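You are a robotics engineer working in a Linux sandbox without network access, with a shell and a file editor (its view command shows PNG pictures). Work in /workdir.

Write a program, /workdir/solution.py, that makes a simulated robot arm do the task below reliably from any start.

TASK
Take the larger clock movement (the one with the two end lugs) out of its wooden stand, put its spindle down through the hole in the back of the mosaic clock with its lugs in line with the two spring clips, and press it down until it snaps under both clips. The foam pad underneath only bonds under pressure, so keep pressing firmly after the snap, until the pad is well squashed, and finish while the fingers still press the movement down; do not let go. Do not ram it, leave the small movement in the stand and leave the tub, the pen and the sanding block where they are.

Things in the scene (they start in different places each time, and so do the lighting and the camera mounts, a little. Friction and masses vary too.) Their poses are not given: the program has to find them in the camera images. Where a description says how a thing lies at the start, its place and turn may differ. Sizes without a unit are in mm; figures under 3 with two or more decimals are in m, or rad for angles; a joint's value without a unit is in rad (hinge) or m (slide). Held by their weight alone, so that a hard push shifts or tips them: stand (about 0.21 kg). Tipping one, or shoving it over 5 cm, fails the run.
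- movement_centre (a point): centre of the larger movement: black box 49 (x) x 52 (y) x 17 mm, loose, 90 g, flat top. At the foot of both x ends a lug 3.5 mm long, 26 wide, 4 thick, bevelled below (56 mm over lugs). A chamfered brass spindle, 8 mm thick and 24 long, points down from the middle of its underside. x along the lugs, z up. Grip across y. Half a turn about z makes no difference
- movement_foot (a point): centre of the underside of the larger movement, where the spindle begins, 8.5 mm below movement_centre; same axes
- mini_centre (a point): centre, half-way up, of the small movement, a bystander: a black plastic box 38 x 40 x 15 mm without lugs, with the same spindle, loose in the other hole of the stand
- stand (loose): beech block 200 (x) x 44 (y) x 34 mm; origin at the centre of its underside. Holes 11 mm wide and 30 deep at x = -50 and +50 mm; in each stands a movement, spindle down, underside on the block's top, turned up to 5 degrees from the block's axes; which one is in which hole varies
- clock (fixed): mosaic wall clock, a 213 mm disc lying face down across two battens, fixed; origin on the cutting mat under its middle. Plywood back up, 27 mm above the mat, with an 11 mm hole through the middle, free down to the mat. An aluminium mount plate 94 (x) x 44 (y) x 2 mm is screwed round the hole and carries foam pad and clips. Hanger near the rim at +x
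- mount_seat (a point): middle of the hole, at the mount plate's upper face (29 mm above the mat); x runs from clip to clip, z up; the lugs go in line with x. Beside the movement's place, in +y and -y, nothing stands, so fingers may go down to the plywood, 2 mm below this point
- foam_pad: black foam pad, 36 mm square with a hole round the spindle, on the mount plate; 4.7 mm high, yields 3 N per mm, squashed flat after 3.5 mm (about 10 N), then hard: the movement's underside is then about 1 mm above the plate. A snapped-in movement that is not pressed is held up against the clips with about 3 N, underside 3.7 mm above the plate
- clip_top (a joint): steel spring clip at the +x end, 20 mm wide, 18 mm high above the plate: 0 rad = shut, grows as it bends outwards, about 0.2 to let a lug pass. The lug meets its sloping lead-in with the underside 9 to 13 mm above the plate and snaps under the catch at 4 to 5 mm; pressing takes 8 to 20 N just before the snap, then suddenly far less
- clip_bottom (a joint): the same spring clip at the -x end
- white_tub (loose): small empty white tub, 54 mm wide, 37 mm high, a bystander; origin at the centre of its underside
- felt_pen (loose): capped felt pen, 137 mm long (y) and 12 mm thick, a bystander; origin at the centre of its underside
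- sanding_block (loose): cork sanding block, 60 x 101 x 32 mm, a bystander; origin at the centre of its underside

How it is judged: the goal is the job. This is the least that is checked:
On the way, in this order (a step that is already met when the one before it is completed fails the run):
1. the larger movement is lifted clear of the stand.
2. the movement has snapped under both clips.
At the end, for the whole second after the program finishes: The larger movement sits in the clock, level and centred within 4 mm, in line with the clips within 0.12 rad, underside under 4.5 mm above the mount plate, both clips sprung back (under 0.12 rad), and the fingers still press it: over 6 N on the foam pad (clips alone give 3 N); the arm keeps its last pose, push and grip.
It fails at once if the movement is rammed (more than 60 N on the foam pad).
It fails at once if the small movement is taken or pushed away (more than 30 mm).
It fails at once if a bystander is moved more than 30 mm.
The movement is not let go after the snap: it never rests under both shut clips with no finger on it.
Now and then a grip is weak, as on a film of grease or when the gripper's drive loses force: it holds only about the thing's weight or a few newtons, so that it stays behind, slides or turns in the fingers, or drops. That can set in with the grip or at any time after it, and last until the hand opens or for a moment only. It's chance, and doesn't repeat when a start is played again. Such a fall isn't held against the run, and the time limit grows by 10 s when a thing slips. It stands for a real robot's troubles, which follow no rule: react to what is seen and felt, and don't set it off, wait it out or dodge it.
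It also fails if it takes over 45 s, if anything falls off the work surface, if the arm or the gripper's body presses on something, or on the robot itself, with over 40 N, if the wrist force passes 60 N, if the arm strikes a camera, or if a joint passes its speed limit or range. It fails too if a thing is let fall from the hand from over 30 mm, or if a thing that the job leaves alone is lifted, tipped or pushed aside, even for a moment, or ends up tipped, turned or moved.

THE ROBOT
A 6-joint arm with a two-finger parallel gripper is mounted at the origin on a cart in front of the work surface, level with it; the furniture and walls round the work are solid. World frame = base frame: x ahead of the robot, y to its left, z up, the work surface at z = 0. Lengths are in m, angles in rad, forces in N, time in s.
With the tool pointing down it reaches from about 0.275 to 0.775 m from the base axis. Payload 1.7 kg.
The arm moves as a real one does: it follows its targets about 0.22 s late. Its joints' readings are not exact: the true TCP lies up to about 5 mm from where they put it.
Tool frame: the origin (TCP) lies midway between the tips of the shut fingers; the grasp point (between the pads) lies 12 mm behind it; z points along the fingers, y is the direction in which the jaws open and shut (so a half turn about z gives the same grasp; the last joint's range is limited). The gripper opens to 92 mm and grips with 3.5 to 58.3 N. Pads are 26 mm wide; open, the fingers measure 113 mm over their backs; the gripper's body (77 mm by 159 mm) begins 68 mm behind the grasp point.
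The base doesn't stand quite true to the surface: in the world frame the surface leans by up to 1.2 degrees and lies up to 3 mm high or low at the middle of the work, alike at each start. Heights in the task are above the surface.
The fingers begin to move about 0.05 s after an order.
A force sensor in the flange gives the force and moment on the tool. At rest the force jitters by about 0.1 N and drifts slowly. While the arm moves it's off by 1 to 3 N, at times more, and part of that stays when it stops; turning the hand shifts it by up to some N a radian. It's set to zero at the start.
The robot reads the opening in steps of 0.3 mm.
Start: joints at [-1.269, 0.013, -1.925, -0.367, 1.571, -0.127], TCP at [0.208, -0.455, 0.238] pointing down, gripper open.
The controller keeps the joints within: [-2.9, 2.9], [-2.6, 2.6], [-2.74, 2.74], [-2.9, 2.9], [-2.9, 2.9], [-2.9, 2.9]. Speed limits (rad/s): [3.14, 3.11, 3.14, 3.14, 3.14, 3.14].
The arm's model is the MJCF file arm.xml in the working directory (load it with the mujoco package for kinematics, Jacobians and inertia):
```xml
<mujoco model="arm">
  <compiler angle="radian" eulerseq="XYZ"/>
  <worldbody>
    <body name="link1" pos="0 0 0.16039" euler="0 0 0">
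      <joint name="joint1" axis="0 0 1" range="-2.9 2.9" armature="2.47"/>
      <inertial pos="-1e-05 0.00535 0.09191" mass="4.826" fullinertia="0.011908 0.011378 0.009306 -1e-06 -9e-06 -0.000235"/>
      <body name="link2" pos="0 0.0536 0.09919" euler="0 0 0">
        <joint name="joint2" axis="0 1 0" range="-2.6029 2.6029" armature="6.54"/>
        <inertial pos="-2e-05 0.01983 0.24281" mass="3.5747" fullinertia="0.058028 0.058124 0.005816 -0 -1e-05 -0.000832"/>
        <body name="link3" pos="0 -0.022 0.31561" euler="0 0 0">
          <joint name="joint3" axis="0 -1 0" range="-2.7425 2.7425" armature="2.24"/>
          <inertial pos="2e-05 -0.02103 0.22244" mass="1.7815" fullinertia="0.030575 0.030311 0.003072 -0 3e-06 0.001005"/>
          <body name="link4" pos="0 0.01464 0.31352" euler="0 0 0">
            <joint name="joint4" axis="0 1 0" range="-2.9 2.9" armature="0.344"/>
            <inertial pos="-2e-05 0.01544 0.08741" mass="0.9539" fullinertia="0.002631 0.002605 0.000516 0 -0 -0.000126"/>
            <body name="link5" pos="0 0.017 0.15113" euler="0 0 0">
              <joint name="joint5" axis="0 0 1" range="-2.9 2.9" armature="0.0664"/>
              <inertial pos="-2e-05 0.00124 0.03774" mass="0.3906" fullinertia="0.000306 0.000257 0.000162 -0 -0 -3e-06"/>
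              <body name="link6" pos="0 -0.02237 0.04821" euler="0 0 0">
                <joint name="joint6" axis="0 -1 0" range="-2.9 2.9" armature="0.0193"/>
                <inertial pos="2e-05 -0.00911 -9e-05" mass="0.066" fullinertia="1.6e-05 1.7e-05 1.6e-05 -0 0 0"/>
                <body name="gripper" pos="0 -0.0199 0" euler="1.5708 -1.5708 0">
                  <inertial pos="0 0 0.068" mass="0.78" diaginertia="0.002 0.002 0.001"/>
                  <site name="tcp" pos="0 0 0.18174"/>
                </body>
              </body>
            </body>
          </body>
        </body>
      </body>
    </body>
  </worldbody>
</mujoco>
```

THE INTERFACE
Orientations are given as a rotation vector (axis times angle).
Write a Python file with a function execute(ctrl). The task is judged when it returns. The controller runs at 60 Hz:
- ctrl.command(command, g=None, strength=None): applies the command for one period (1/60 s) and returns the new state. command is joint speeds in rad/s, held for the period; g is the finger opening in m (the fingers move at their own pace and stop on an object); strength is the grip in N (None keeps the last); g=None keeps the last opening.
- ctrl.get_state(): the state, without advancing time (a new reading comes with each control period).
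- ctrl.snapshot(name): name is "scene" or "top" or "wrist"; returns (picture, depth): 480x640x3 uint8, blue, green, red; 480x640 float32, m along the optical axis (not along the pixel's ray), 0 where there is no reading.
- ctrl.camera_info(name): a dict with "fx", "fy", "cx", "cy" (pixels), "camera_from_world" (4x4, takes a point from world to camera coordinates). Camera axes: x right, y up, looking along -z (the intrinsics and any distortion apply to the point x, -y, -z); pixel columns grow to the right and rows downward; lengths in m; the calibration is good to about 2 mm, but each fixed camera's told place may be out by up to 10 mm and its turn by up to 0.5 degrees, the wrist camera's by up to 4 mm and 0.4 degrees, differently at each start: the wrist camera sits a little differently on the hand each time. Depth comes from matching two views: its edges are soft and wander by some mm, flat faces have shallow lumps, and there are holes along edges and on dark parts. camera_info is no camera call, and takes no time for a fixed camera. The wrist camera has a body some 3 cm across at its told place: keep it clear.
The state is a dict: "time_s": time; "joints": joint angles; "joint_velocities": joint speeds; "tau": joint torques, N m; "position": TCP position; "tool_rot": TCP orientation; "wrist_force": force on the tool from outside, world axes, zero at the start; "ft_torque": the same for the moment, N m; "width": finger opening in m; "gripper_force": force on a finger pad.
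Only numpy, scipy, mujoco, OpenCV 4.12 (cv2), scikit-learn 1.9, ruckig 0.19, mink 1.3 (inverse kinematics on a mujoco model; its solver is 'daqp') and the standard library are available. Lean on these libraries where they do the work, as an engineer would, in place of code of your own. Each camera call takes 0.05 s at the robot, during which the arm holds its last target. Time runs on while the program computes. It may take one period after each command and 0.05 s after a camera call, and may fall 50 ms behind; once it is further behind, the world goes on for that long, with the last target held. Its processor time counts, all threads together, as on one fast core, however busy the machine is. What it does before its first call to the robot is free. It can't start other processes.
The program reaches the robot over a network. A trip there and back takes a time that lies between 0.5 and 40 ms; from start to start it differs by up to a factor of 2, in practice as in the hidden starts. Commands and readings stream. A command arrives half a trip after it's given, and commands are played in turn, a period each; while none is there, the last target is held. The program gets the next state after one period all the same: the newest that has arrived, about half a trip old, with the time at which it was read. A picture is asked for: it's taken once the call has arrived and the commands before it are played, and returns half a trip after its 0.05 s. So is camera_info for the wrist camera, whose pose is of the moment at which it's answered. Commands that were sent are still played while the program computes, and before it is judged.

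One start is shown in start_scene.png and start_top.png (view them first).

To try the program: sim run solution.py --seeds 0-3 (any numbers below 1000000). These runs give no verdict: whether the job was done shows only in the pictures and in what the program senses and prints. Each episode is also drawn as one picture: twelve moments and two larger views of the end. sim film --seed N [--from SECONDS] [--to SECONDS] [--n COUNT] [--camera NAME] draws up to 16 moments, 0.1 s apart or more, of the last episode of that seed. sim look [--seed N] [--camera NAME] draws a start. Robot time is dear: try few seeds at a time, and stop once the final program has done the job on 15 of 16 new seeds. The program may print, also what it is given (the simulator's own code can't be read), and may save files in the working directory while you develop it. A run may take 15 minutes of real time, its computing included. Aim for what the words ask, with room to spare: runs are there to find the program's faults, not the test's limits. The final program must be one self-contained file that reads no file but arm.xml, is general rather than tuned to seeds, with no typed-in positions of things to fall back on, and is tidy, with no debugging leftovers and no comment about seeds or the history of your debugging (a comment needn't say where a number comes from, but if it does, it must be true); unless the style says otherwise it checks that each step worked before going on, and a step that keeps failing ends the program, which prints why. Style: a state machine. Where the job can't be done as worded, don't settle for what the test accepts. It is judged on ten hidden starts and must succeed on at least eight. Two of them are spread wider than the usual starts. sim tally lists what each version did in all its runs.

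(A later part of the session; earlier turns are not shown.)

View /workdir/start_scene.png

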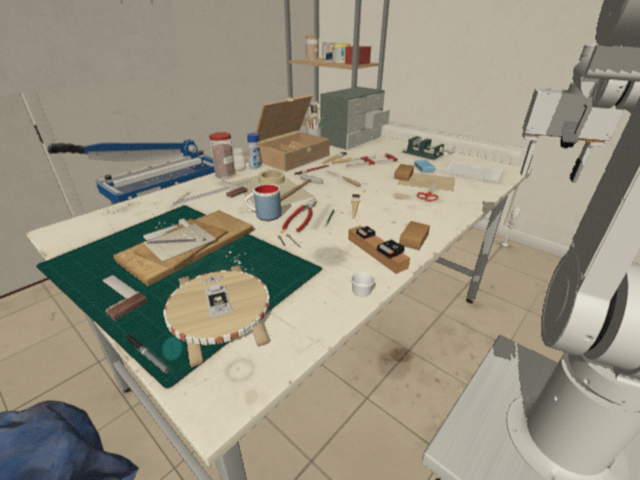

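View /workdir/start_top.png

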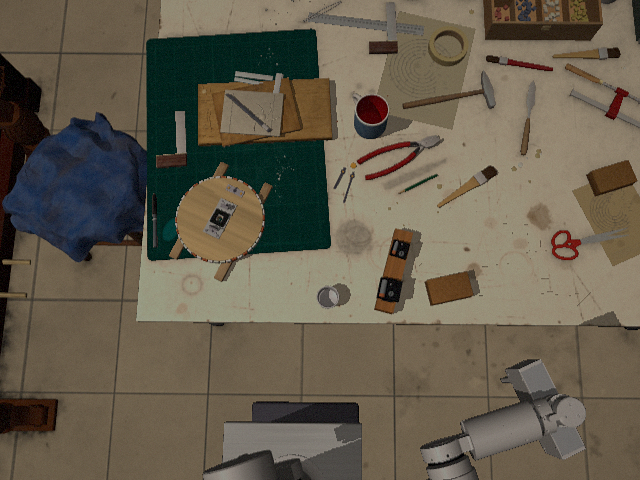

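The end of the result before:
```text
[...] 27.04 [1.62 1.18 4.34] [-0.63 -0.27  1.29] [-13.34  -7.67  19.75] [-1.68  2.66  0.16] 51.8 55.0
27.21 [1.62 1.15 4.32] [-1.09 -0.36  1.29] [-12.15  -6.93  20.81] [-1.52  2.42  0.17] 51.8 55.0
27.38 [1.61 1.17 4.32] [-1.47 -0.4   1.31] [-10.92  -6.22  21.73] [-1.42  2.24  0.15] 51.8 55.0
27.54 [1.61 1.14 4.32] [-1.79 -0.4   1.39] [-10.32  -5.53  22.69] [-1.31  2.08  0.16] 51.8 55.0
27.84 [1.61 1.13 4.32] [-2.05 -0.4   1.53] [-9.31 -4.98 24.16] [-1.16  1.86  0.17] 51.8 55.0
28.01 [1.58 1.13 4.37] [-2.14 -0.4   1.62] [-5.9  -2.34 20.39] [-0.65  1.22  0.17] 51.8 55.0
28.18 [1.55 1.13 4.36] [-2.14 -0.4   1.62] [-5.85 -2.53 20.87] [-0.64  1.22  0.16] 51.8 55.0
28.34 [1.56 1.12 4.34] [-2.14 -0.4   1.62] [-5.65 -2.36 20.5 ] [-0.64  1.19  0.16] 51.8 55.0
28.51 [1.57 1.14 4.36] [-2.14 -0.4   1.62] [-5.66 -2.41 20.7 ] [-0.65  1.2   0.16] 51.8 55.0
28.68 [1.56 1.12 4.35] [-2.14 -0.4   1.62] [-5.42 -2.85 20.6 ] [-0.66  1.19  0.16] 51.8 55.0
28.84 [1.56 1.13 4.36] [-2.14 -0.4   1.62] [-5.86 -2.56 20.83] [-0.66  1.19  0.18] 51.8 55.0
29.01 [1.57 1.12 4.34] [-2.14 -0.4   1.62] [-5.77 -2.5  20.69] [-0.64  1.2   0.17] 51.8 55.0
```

```bash
cd /workdir; python3 - <<'E'
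import ast,re
s=open('solution.py').read();t=ast.parse(s)
names=[n.name for n in ast.walk(t) if isinstance(n,ast.FunctionDef)]+[x.id for n in t.body if isinstance(n,ast.Assign) for x in n.targets]
print('unused',[n for n in names if len(re.findall(r'\b'+n+r'\b',s))<2],'maxlen',max(map(len,s.splitlines())))
E
sim run solution.py --seeds 100-103; sim run solution.py --seeds 104-107
```

```text
unused ['execute'] maxlen 116
seed 100: ran (21.77 s, 0.55 s of it while the program computed)
  peaks (forces smoothed over 0.04 s; joint_speed as a share of its limit): {'wrist_N': 25.02, 'joint_speed': 0.61}
  printed:
    Done: underside 1.0 mm over the plate, pressed with 22 N.
seed 101: ran (21.44 s, 0.65 s of it while the program computed)
  peaks (forces smoothed over 0.04 s; joint_speed as a share of its limit): {'wrist_N': 23.94, 'joint_speed': 0.37}
  printed:
    Done: underside 1.6 mm over the plate, pressed with 23 N.
seed 102: ran (21.19 s, 0.68 s of it while the program computed)
  peaks (forces smoothed over 0.04 s; joint_speed as a share of its limit): {'wrist_N': 22.45, 'joint_speed': 0.41}
  printed:
    Done: underside 1.3 mm over the plate, pressed with 17 N.
seed 103: ran (21.45 s, 0.52 s of it while the program computed)
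  peaks (forces smoothed over 0.04 s; joint_speed as a share of its limit): {'wrist_N': 23.37, 'joint_speed': 0.39}
  printed:
    Done: underside 1.4 mm over the plate, pressed with 18 N.
seed 100 drawn, picture: /workdir/pics/film_38_100.png
seed 101 drawn, picture: /workdir/pics/film_38_101.png
seed 102 drawn, picture: /workdir/pics/film_38_102.png
seed 103 drawn, picture: /workdir/pics/film_38_103.png
4 run
seed 104: ran (22.09 s, 0.68 s of it while the program computed)
  peaks (forces smoothed over 0.04 s; joint_speed as a share of its limit): {'wrist_N': 26.93, 'joint_speed': 0.44}
  printed:
    Done: underside 1.1 mm over the plate, pressed with 24 N.
seed 105: ran (33.29 s, 0.8 s of it while the program computed)
  peaks (forces smoothed over 0.04 s; joint_speed as a share of its limit): {'wrist_N': 26.58, 'joint_speed': 0.39}
  printed:
    19.8 s: PRESS failed: the fingers slid down the movement
    Done: underside 1.0 mm over the plate, pressed with 18 N.
seed 106: ran (21.53 s, 0.53 s of it while the program computed)
  peaks (forces smoothed over 0.04 s; joint_speed as a share of its limit): {'wrist_N': 23.94, 'joint_speed': 0.37}
  printed:
    Done: underside 1.4 mm over the plate, pressed with 23 N.
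seed 107: ran (22.44 s, 0.71 s of it while the program computed)
  peaks (forces smoothed over 0.04 s; joint_speed as a share of its limit): {'wrist_N': 24.65, 'joint_speed': 0.38}
  printed:
    Done: underside 1.0 mm over the plate, pressed with 19 N.
seed 104 drawn, picture: /workdir/pics/film_42_104.png
seed 105 drawn, picture: /workdir/pics/film_42_105.png
seed 106 drawn, picture: /workdir/pics/film_42_106.png
seed 107 drawn, picture: /workdir/pics/film_42_107.png
4 run
```

```bash
cd /workdir; sim run solution.py --seeds 108-111; sim run solution.py --seeds 112-115; sim tally | tail -4
```

View /workdir/pics/film_42_105.png

```text
seed 108: ran (34.27 s, 0.77 s of it while the program computed)
  peaks (forces smoothed over 0.04 s; joint_speed as a share of its limit): {'wrist_N': 22.18, 'joint_speed': 0.48}
  printed:
    19.8 s: PRESS failed: the fingers slid down the movement
    Done: underside 1.7 mm over the plate, pressed with 18 N.
seed 109: ran (22.55 s, 0.63 s of it while the program computed)
  peaks (forces smoothed over 0.04 s; joint_speed as a share of its limit): {'wrist_N': 20.4, 'joint_speed': 0.39}
  printed:
    Done: underside 0.8 mm over the plate, pressed with 19 N.
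seed 110: ran (43.56 s, 0.86 s of it while the program computed)
  peaks (forces smoothed over 0.04 s; joint_speed as a share of its limit): {'wrist_N': 33.21, 'joint_speed': 0.38}
  printed:
    19.5 s: PRESS failed: the fingers slid down the movement
    30.1 s: BOND failed: the fingers slid down the movement
    Done: underside 2.4 mm over the plate, pressed with 18 N.
seed 111: ran (21.87 s, 0.7 s of it while the program computed)
  peaks (forces smoothed over 0.04 s; joint_speed as a share of its limit): {'wrist_N': 21.35, 'joint_speed': 0.39}
  printed:
    Done: underside 1.6 mm over the plate, pressed with 17 N.
seed 108 drawn, picture: /workdir/pics/film_46_108.png
seed 109 drawn, picture: /workdir/pics/film_46_109.png
seed 110 drawn, picture: /workdir/pics/film_46_110.png
seed 111 drawn, picture: /workdir/pics/film_46_111.png
4 run
seed 112: ran (21.95 s, 0.68 s of it while the program computed)
  peaks (forces smoothed over 0.04 s; joint_speed as a share of its limit): {'wrist_N': 28.81, 'joint_speed': 0.41}
  printed:
    Done: underside 0.8 mm over the plate, pressed with 20 N.
seed 113: ran (22.07 s, 0.75 s of it while the program computed)
  peaks (forces smoothed over 0.04 s; joint_speed as a share of its limit): {'wrist_N': 21.74, 'joint_speed': 0.39}
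  printed:
    Done: underside 1.5 mm over the plate, pressed with 17 N.
seed 114: ran (21.89 s, 0.64 s of it while the program computed)
  peaks (forces smoothed over 0.04 s; joint_speed as a share of its limit): {'wrist_N': 19.06, 'joint_speed': 0.38}
  printed:
    Done: underside 1.3 mm over the plate, pressed with 18 N.
seed 115: ran (22.7 s, 0.68 s of it while the program computed)
  peaks (forces smoothed over 0.04 s; joint_speed as a share of its limit): {'wrist_N': 22.13, 'joint_speed': 0.39}
  printed:
    Done: underside 1.0 mm over the plate, pressed with 22 N.
seed 112 drawn, picture: /workdir/pics/film_50_112.png
seed 113 drawn, picture: /workdir/pics/film_50_113.png
seed 114 drawn, picture: /workdir/pics/film_50_114.png
seed 115 drawn, picture: /workdir/pics/film_50_115.png
4 run
version 17, dev.py: 1 runs, on seeds 22; peak wrist force 2 N, highest fall 22 mm, largest shift of a thing to be left alone 0 mm
version 18, dev.py: 1 runs, on seeds 6; peak wrist force 25 N, highest fall 19 mm, largest shift of a thing to be left alone 1 mm
version 19, dev.py: 1 runs, on seeds 23; peak wrist force 25 N, highest fall 0 mm, largest shift of a thing to be left alone 2 mm
version 20, solution.py as it stands: 16 runs, on seeds 100-115; peak wrist force 33 N, highest fall 0 mm, largest shift of a thing to be left alone 1 mm
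```

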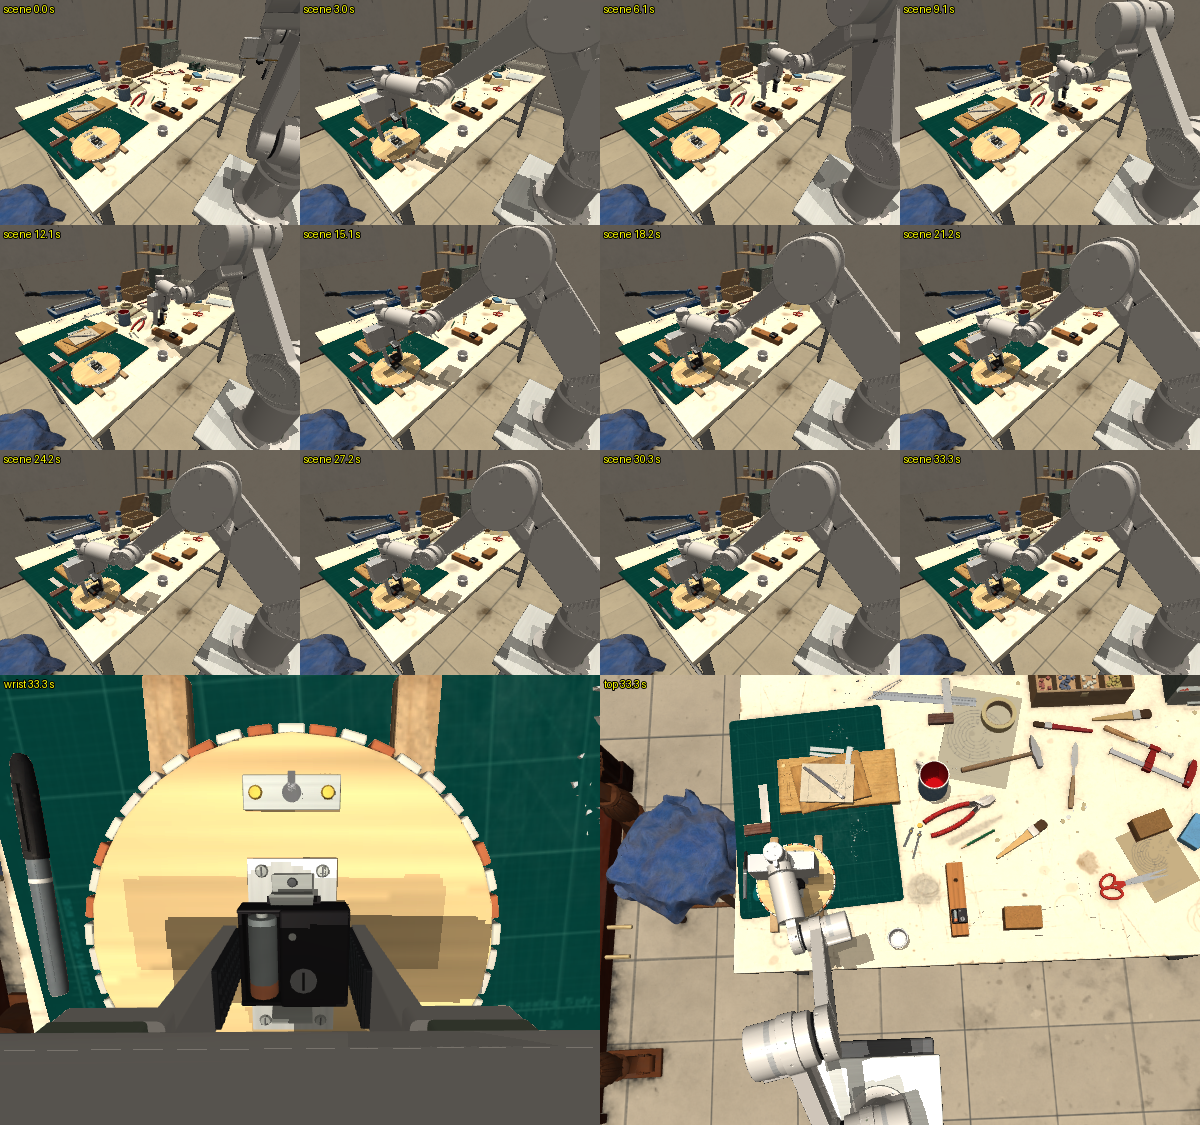

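```bash
cd /workdir; for a in "105 19 32" "108 19 33" "110 19 42"; do set -- $a; sim film --seed $1 --from $2 --to $3 --n 16 --camera wrist; done; python3 - <<'E'
import cv2,glob,numpy as np
I=[]
for s in range(100,116):
    a=cv2.resize(cv2.imread(glob.glob(f'pics/film_*_{s}.png')[0])[840:1040,190:400],(420,400),interpolation=cv2.INTER_CUBIC);a=(255*(a/255)**.7).astype('u1');cv2.putText(a,str(s),(5,22),0,.8,(0,0,255),2);I.append(a)
cv2.imwrite('m.png',np.vstack([np.hstack(I[i:i+4]) for i in range(0,16,4)]))
R=[]
for s in(105,108,110):
    a=cv2.imread(glob.glob(f'pics/part_*_{s}.png')[0]);h,w=a.shape[0]//4,a.shape[1]//4;T=[]
    for k in range(16):
        t=a[k//4*h:(k//4+1)*h,k%4*w:(k%4+1)*w];c=cv2.resize(t[70:180,92:202],(250,250),interpolation=cv2.INTER_CUBIC);c=(255*(c/255)**.7).astype('u1');c[:16,:70]=t[:16,:70];T.append(c)
    R+=[np.hstack(T[:8]),np.hstack(T[8:])]
cv2.imwrite('m1.png',np.vstack(R))
E
```

View /workdir/m.png

View /workdir/m1.png

```text
picture: /workdir/pics/part_3_105.png
picture: /workdir/pics/part_4_108.png
picture: /workdir/pics/part_5_110.png
```

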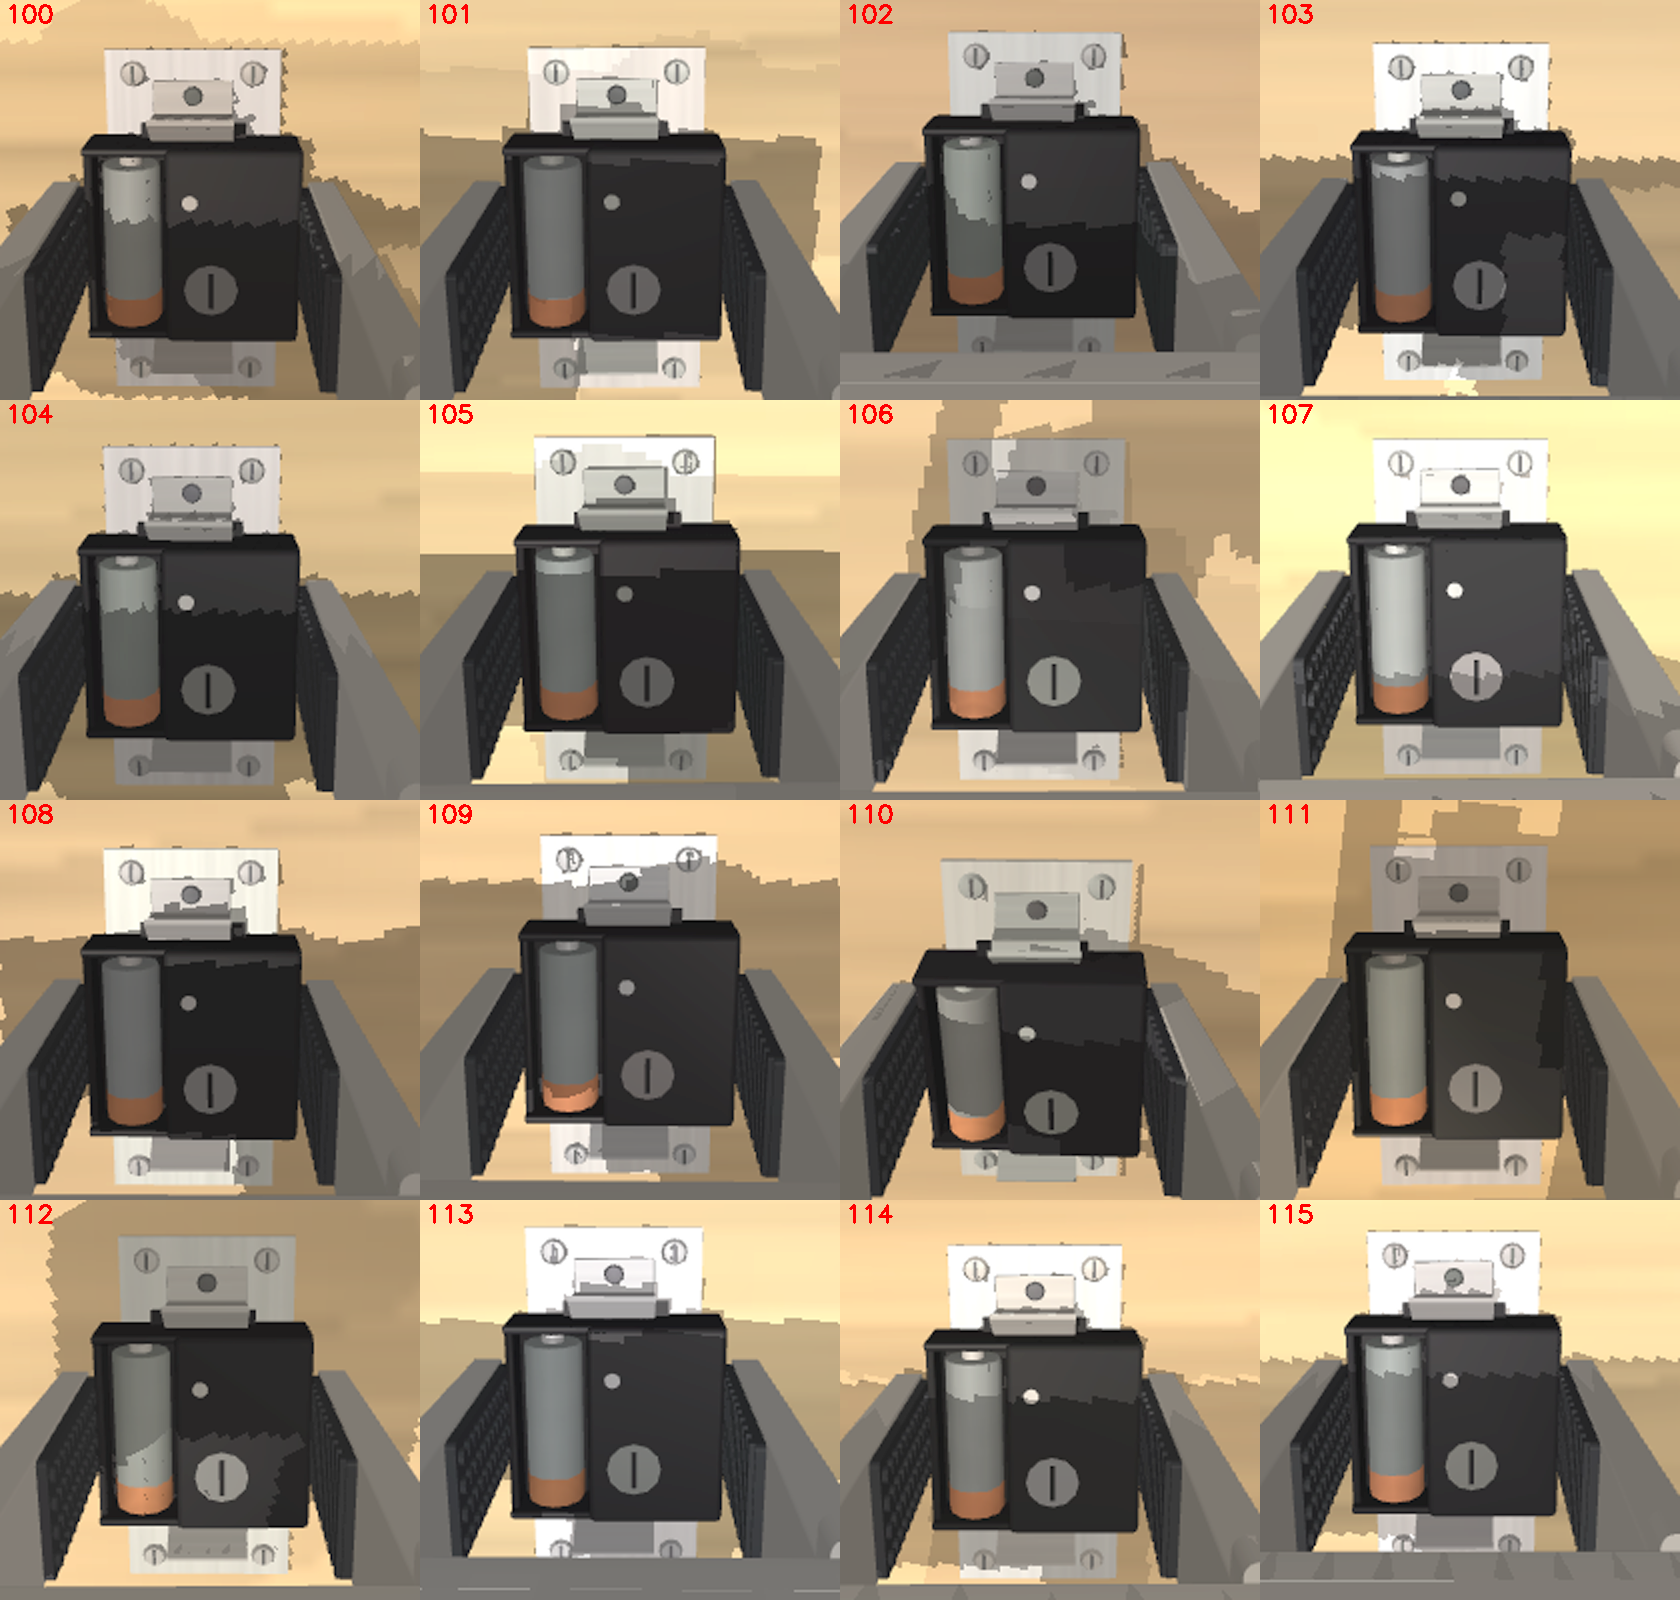

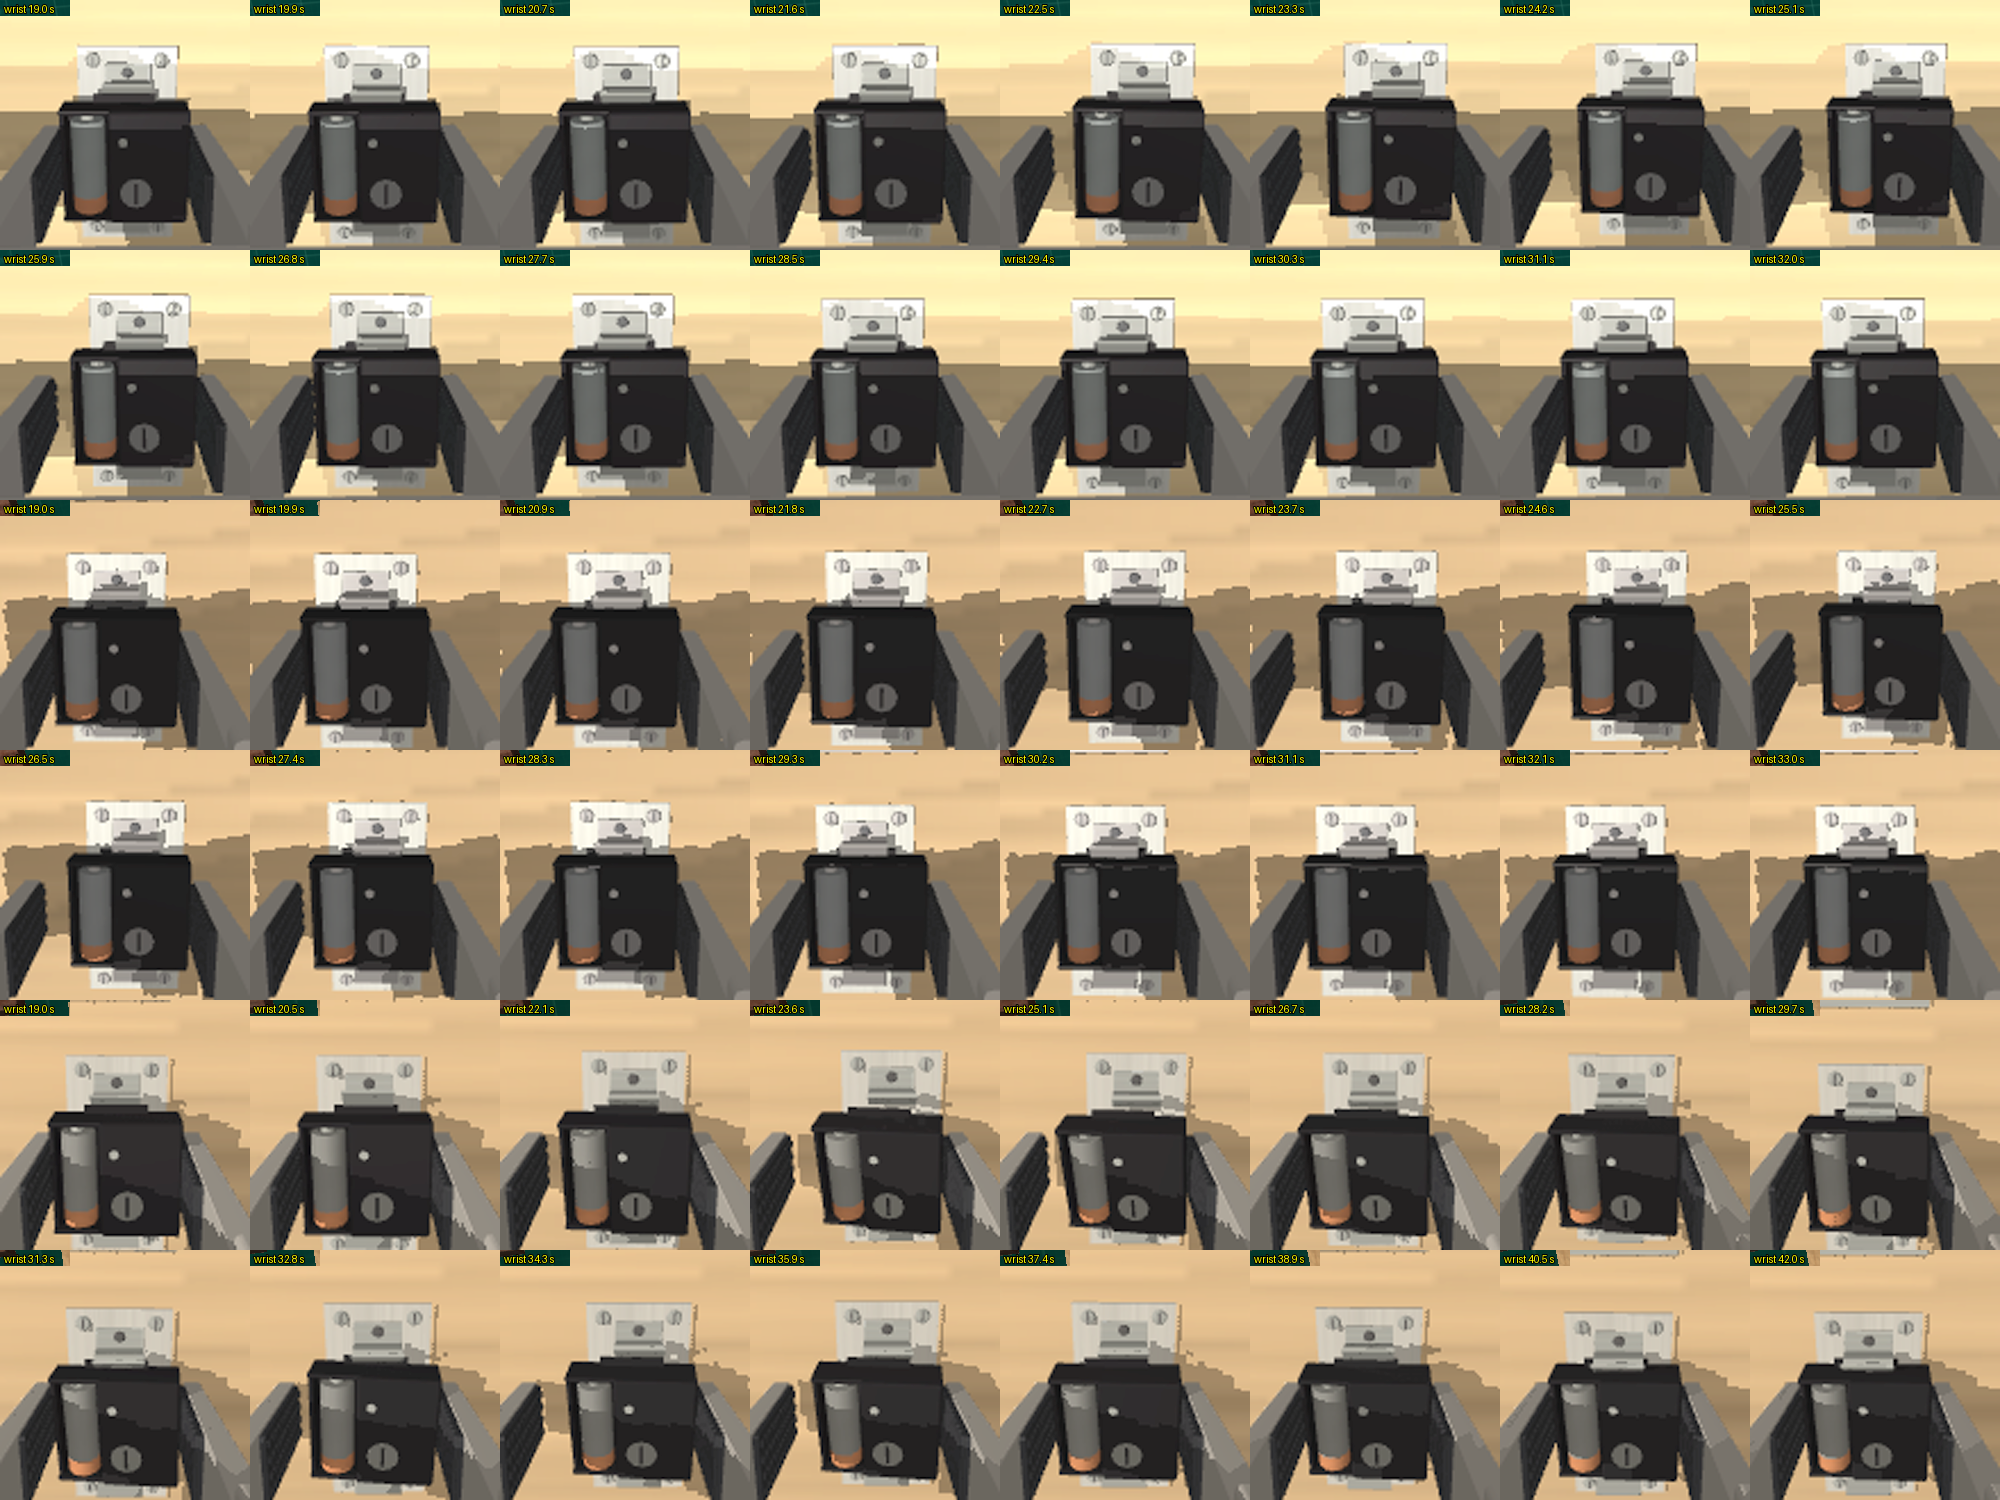

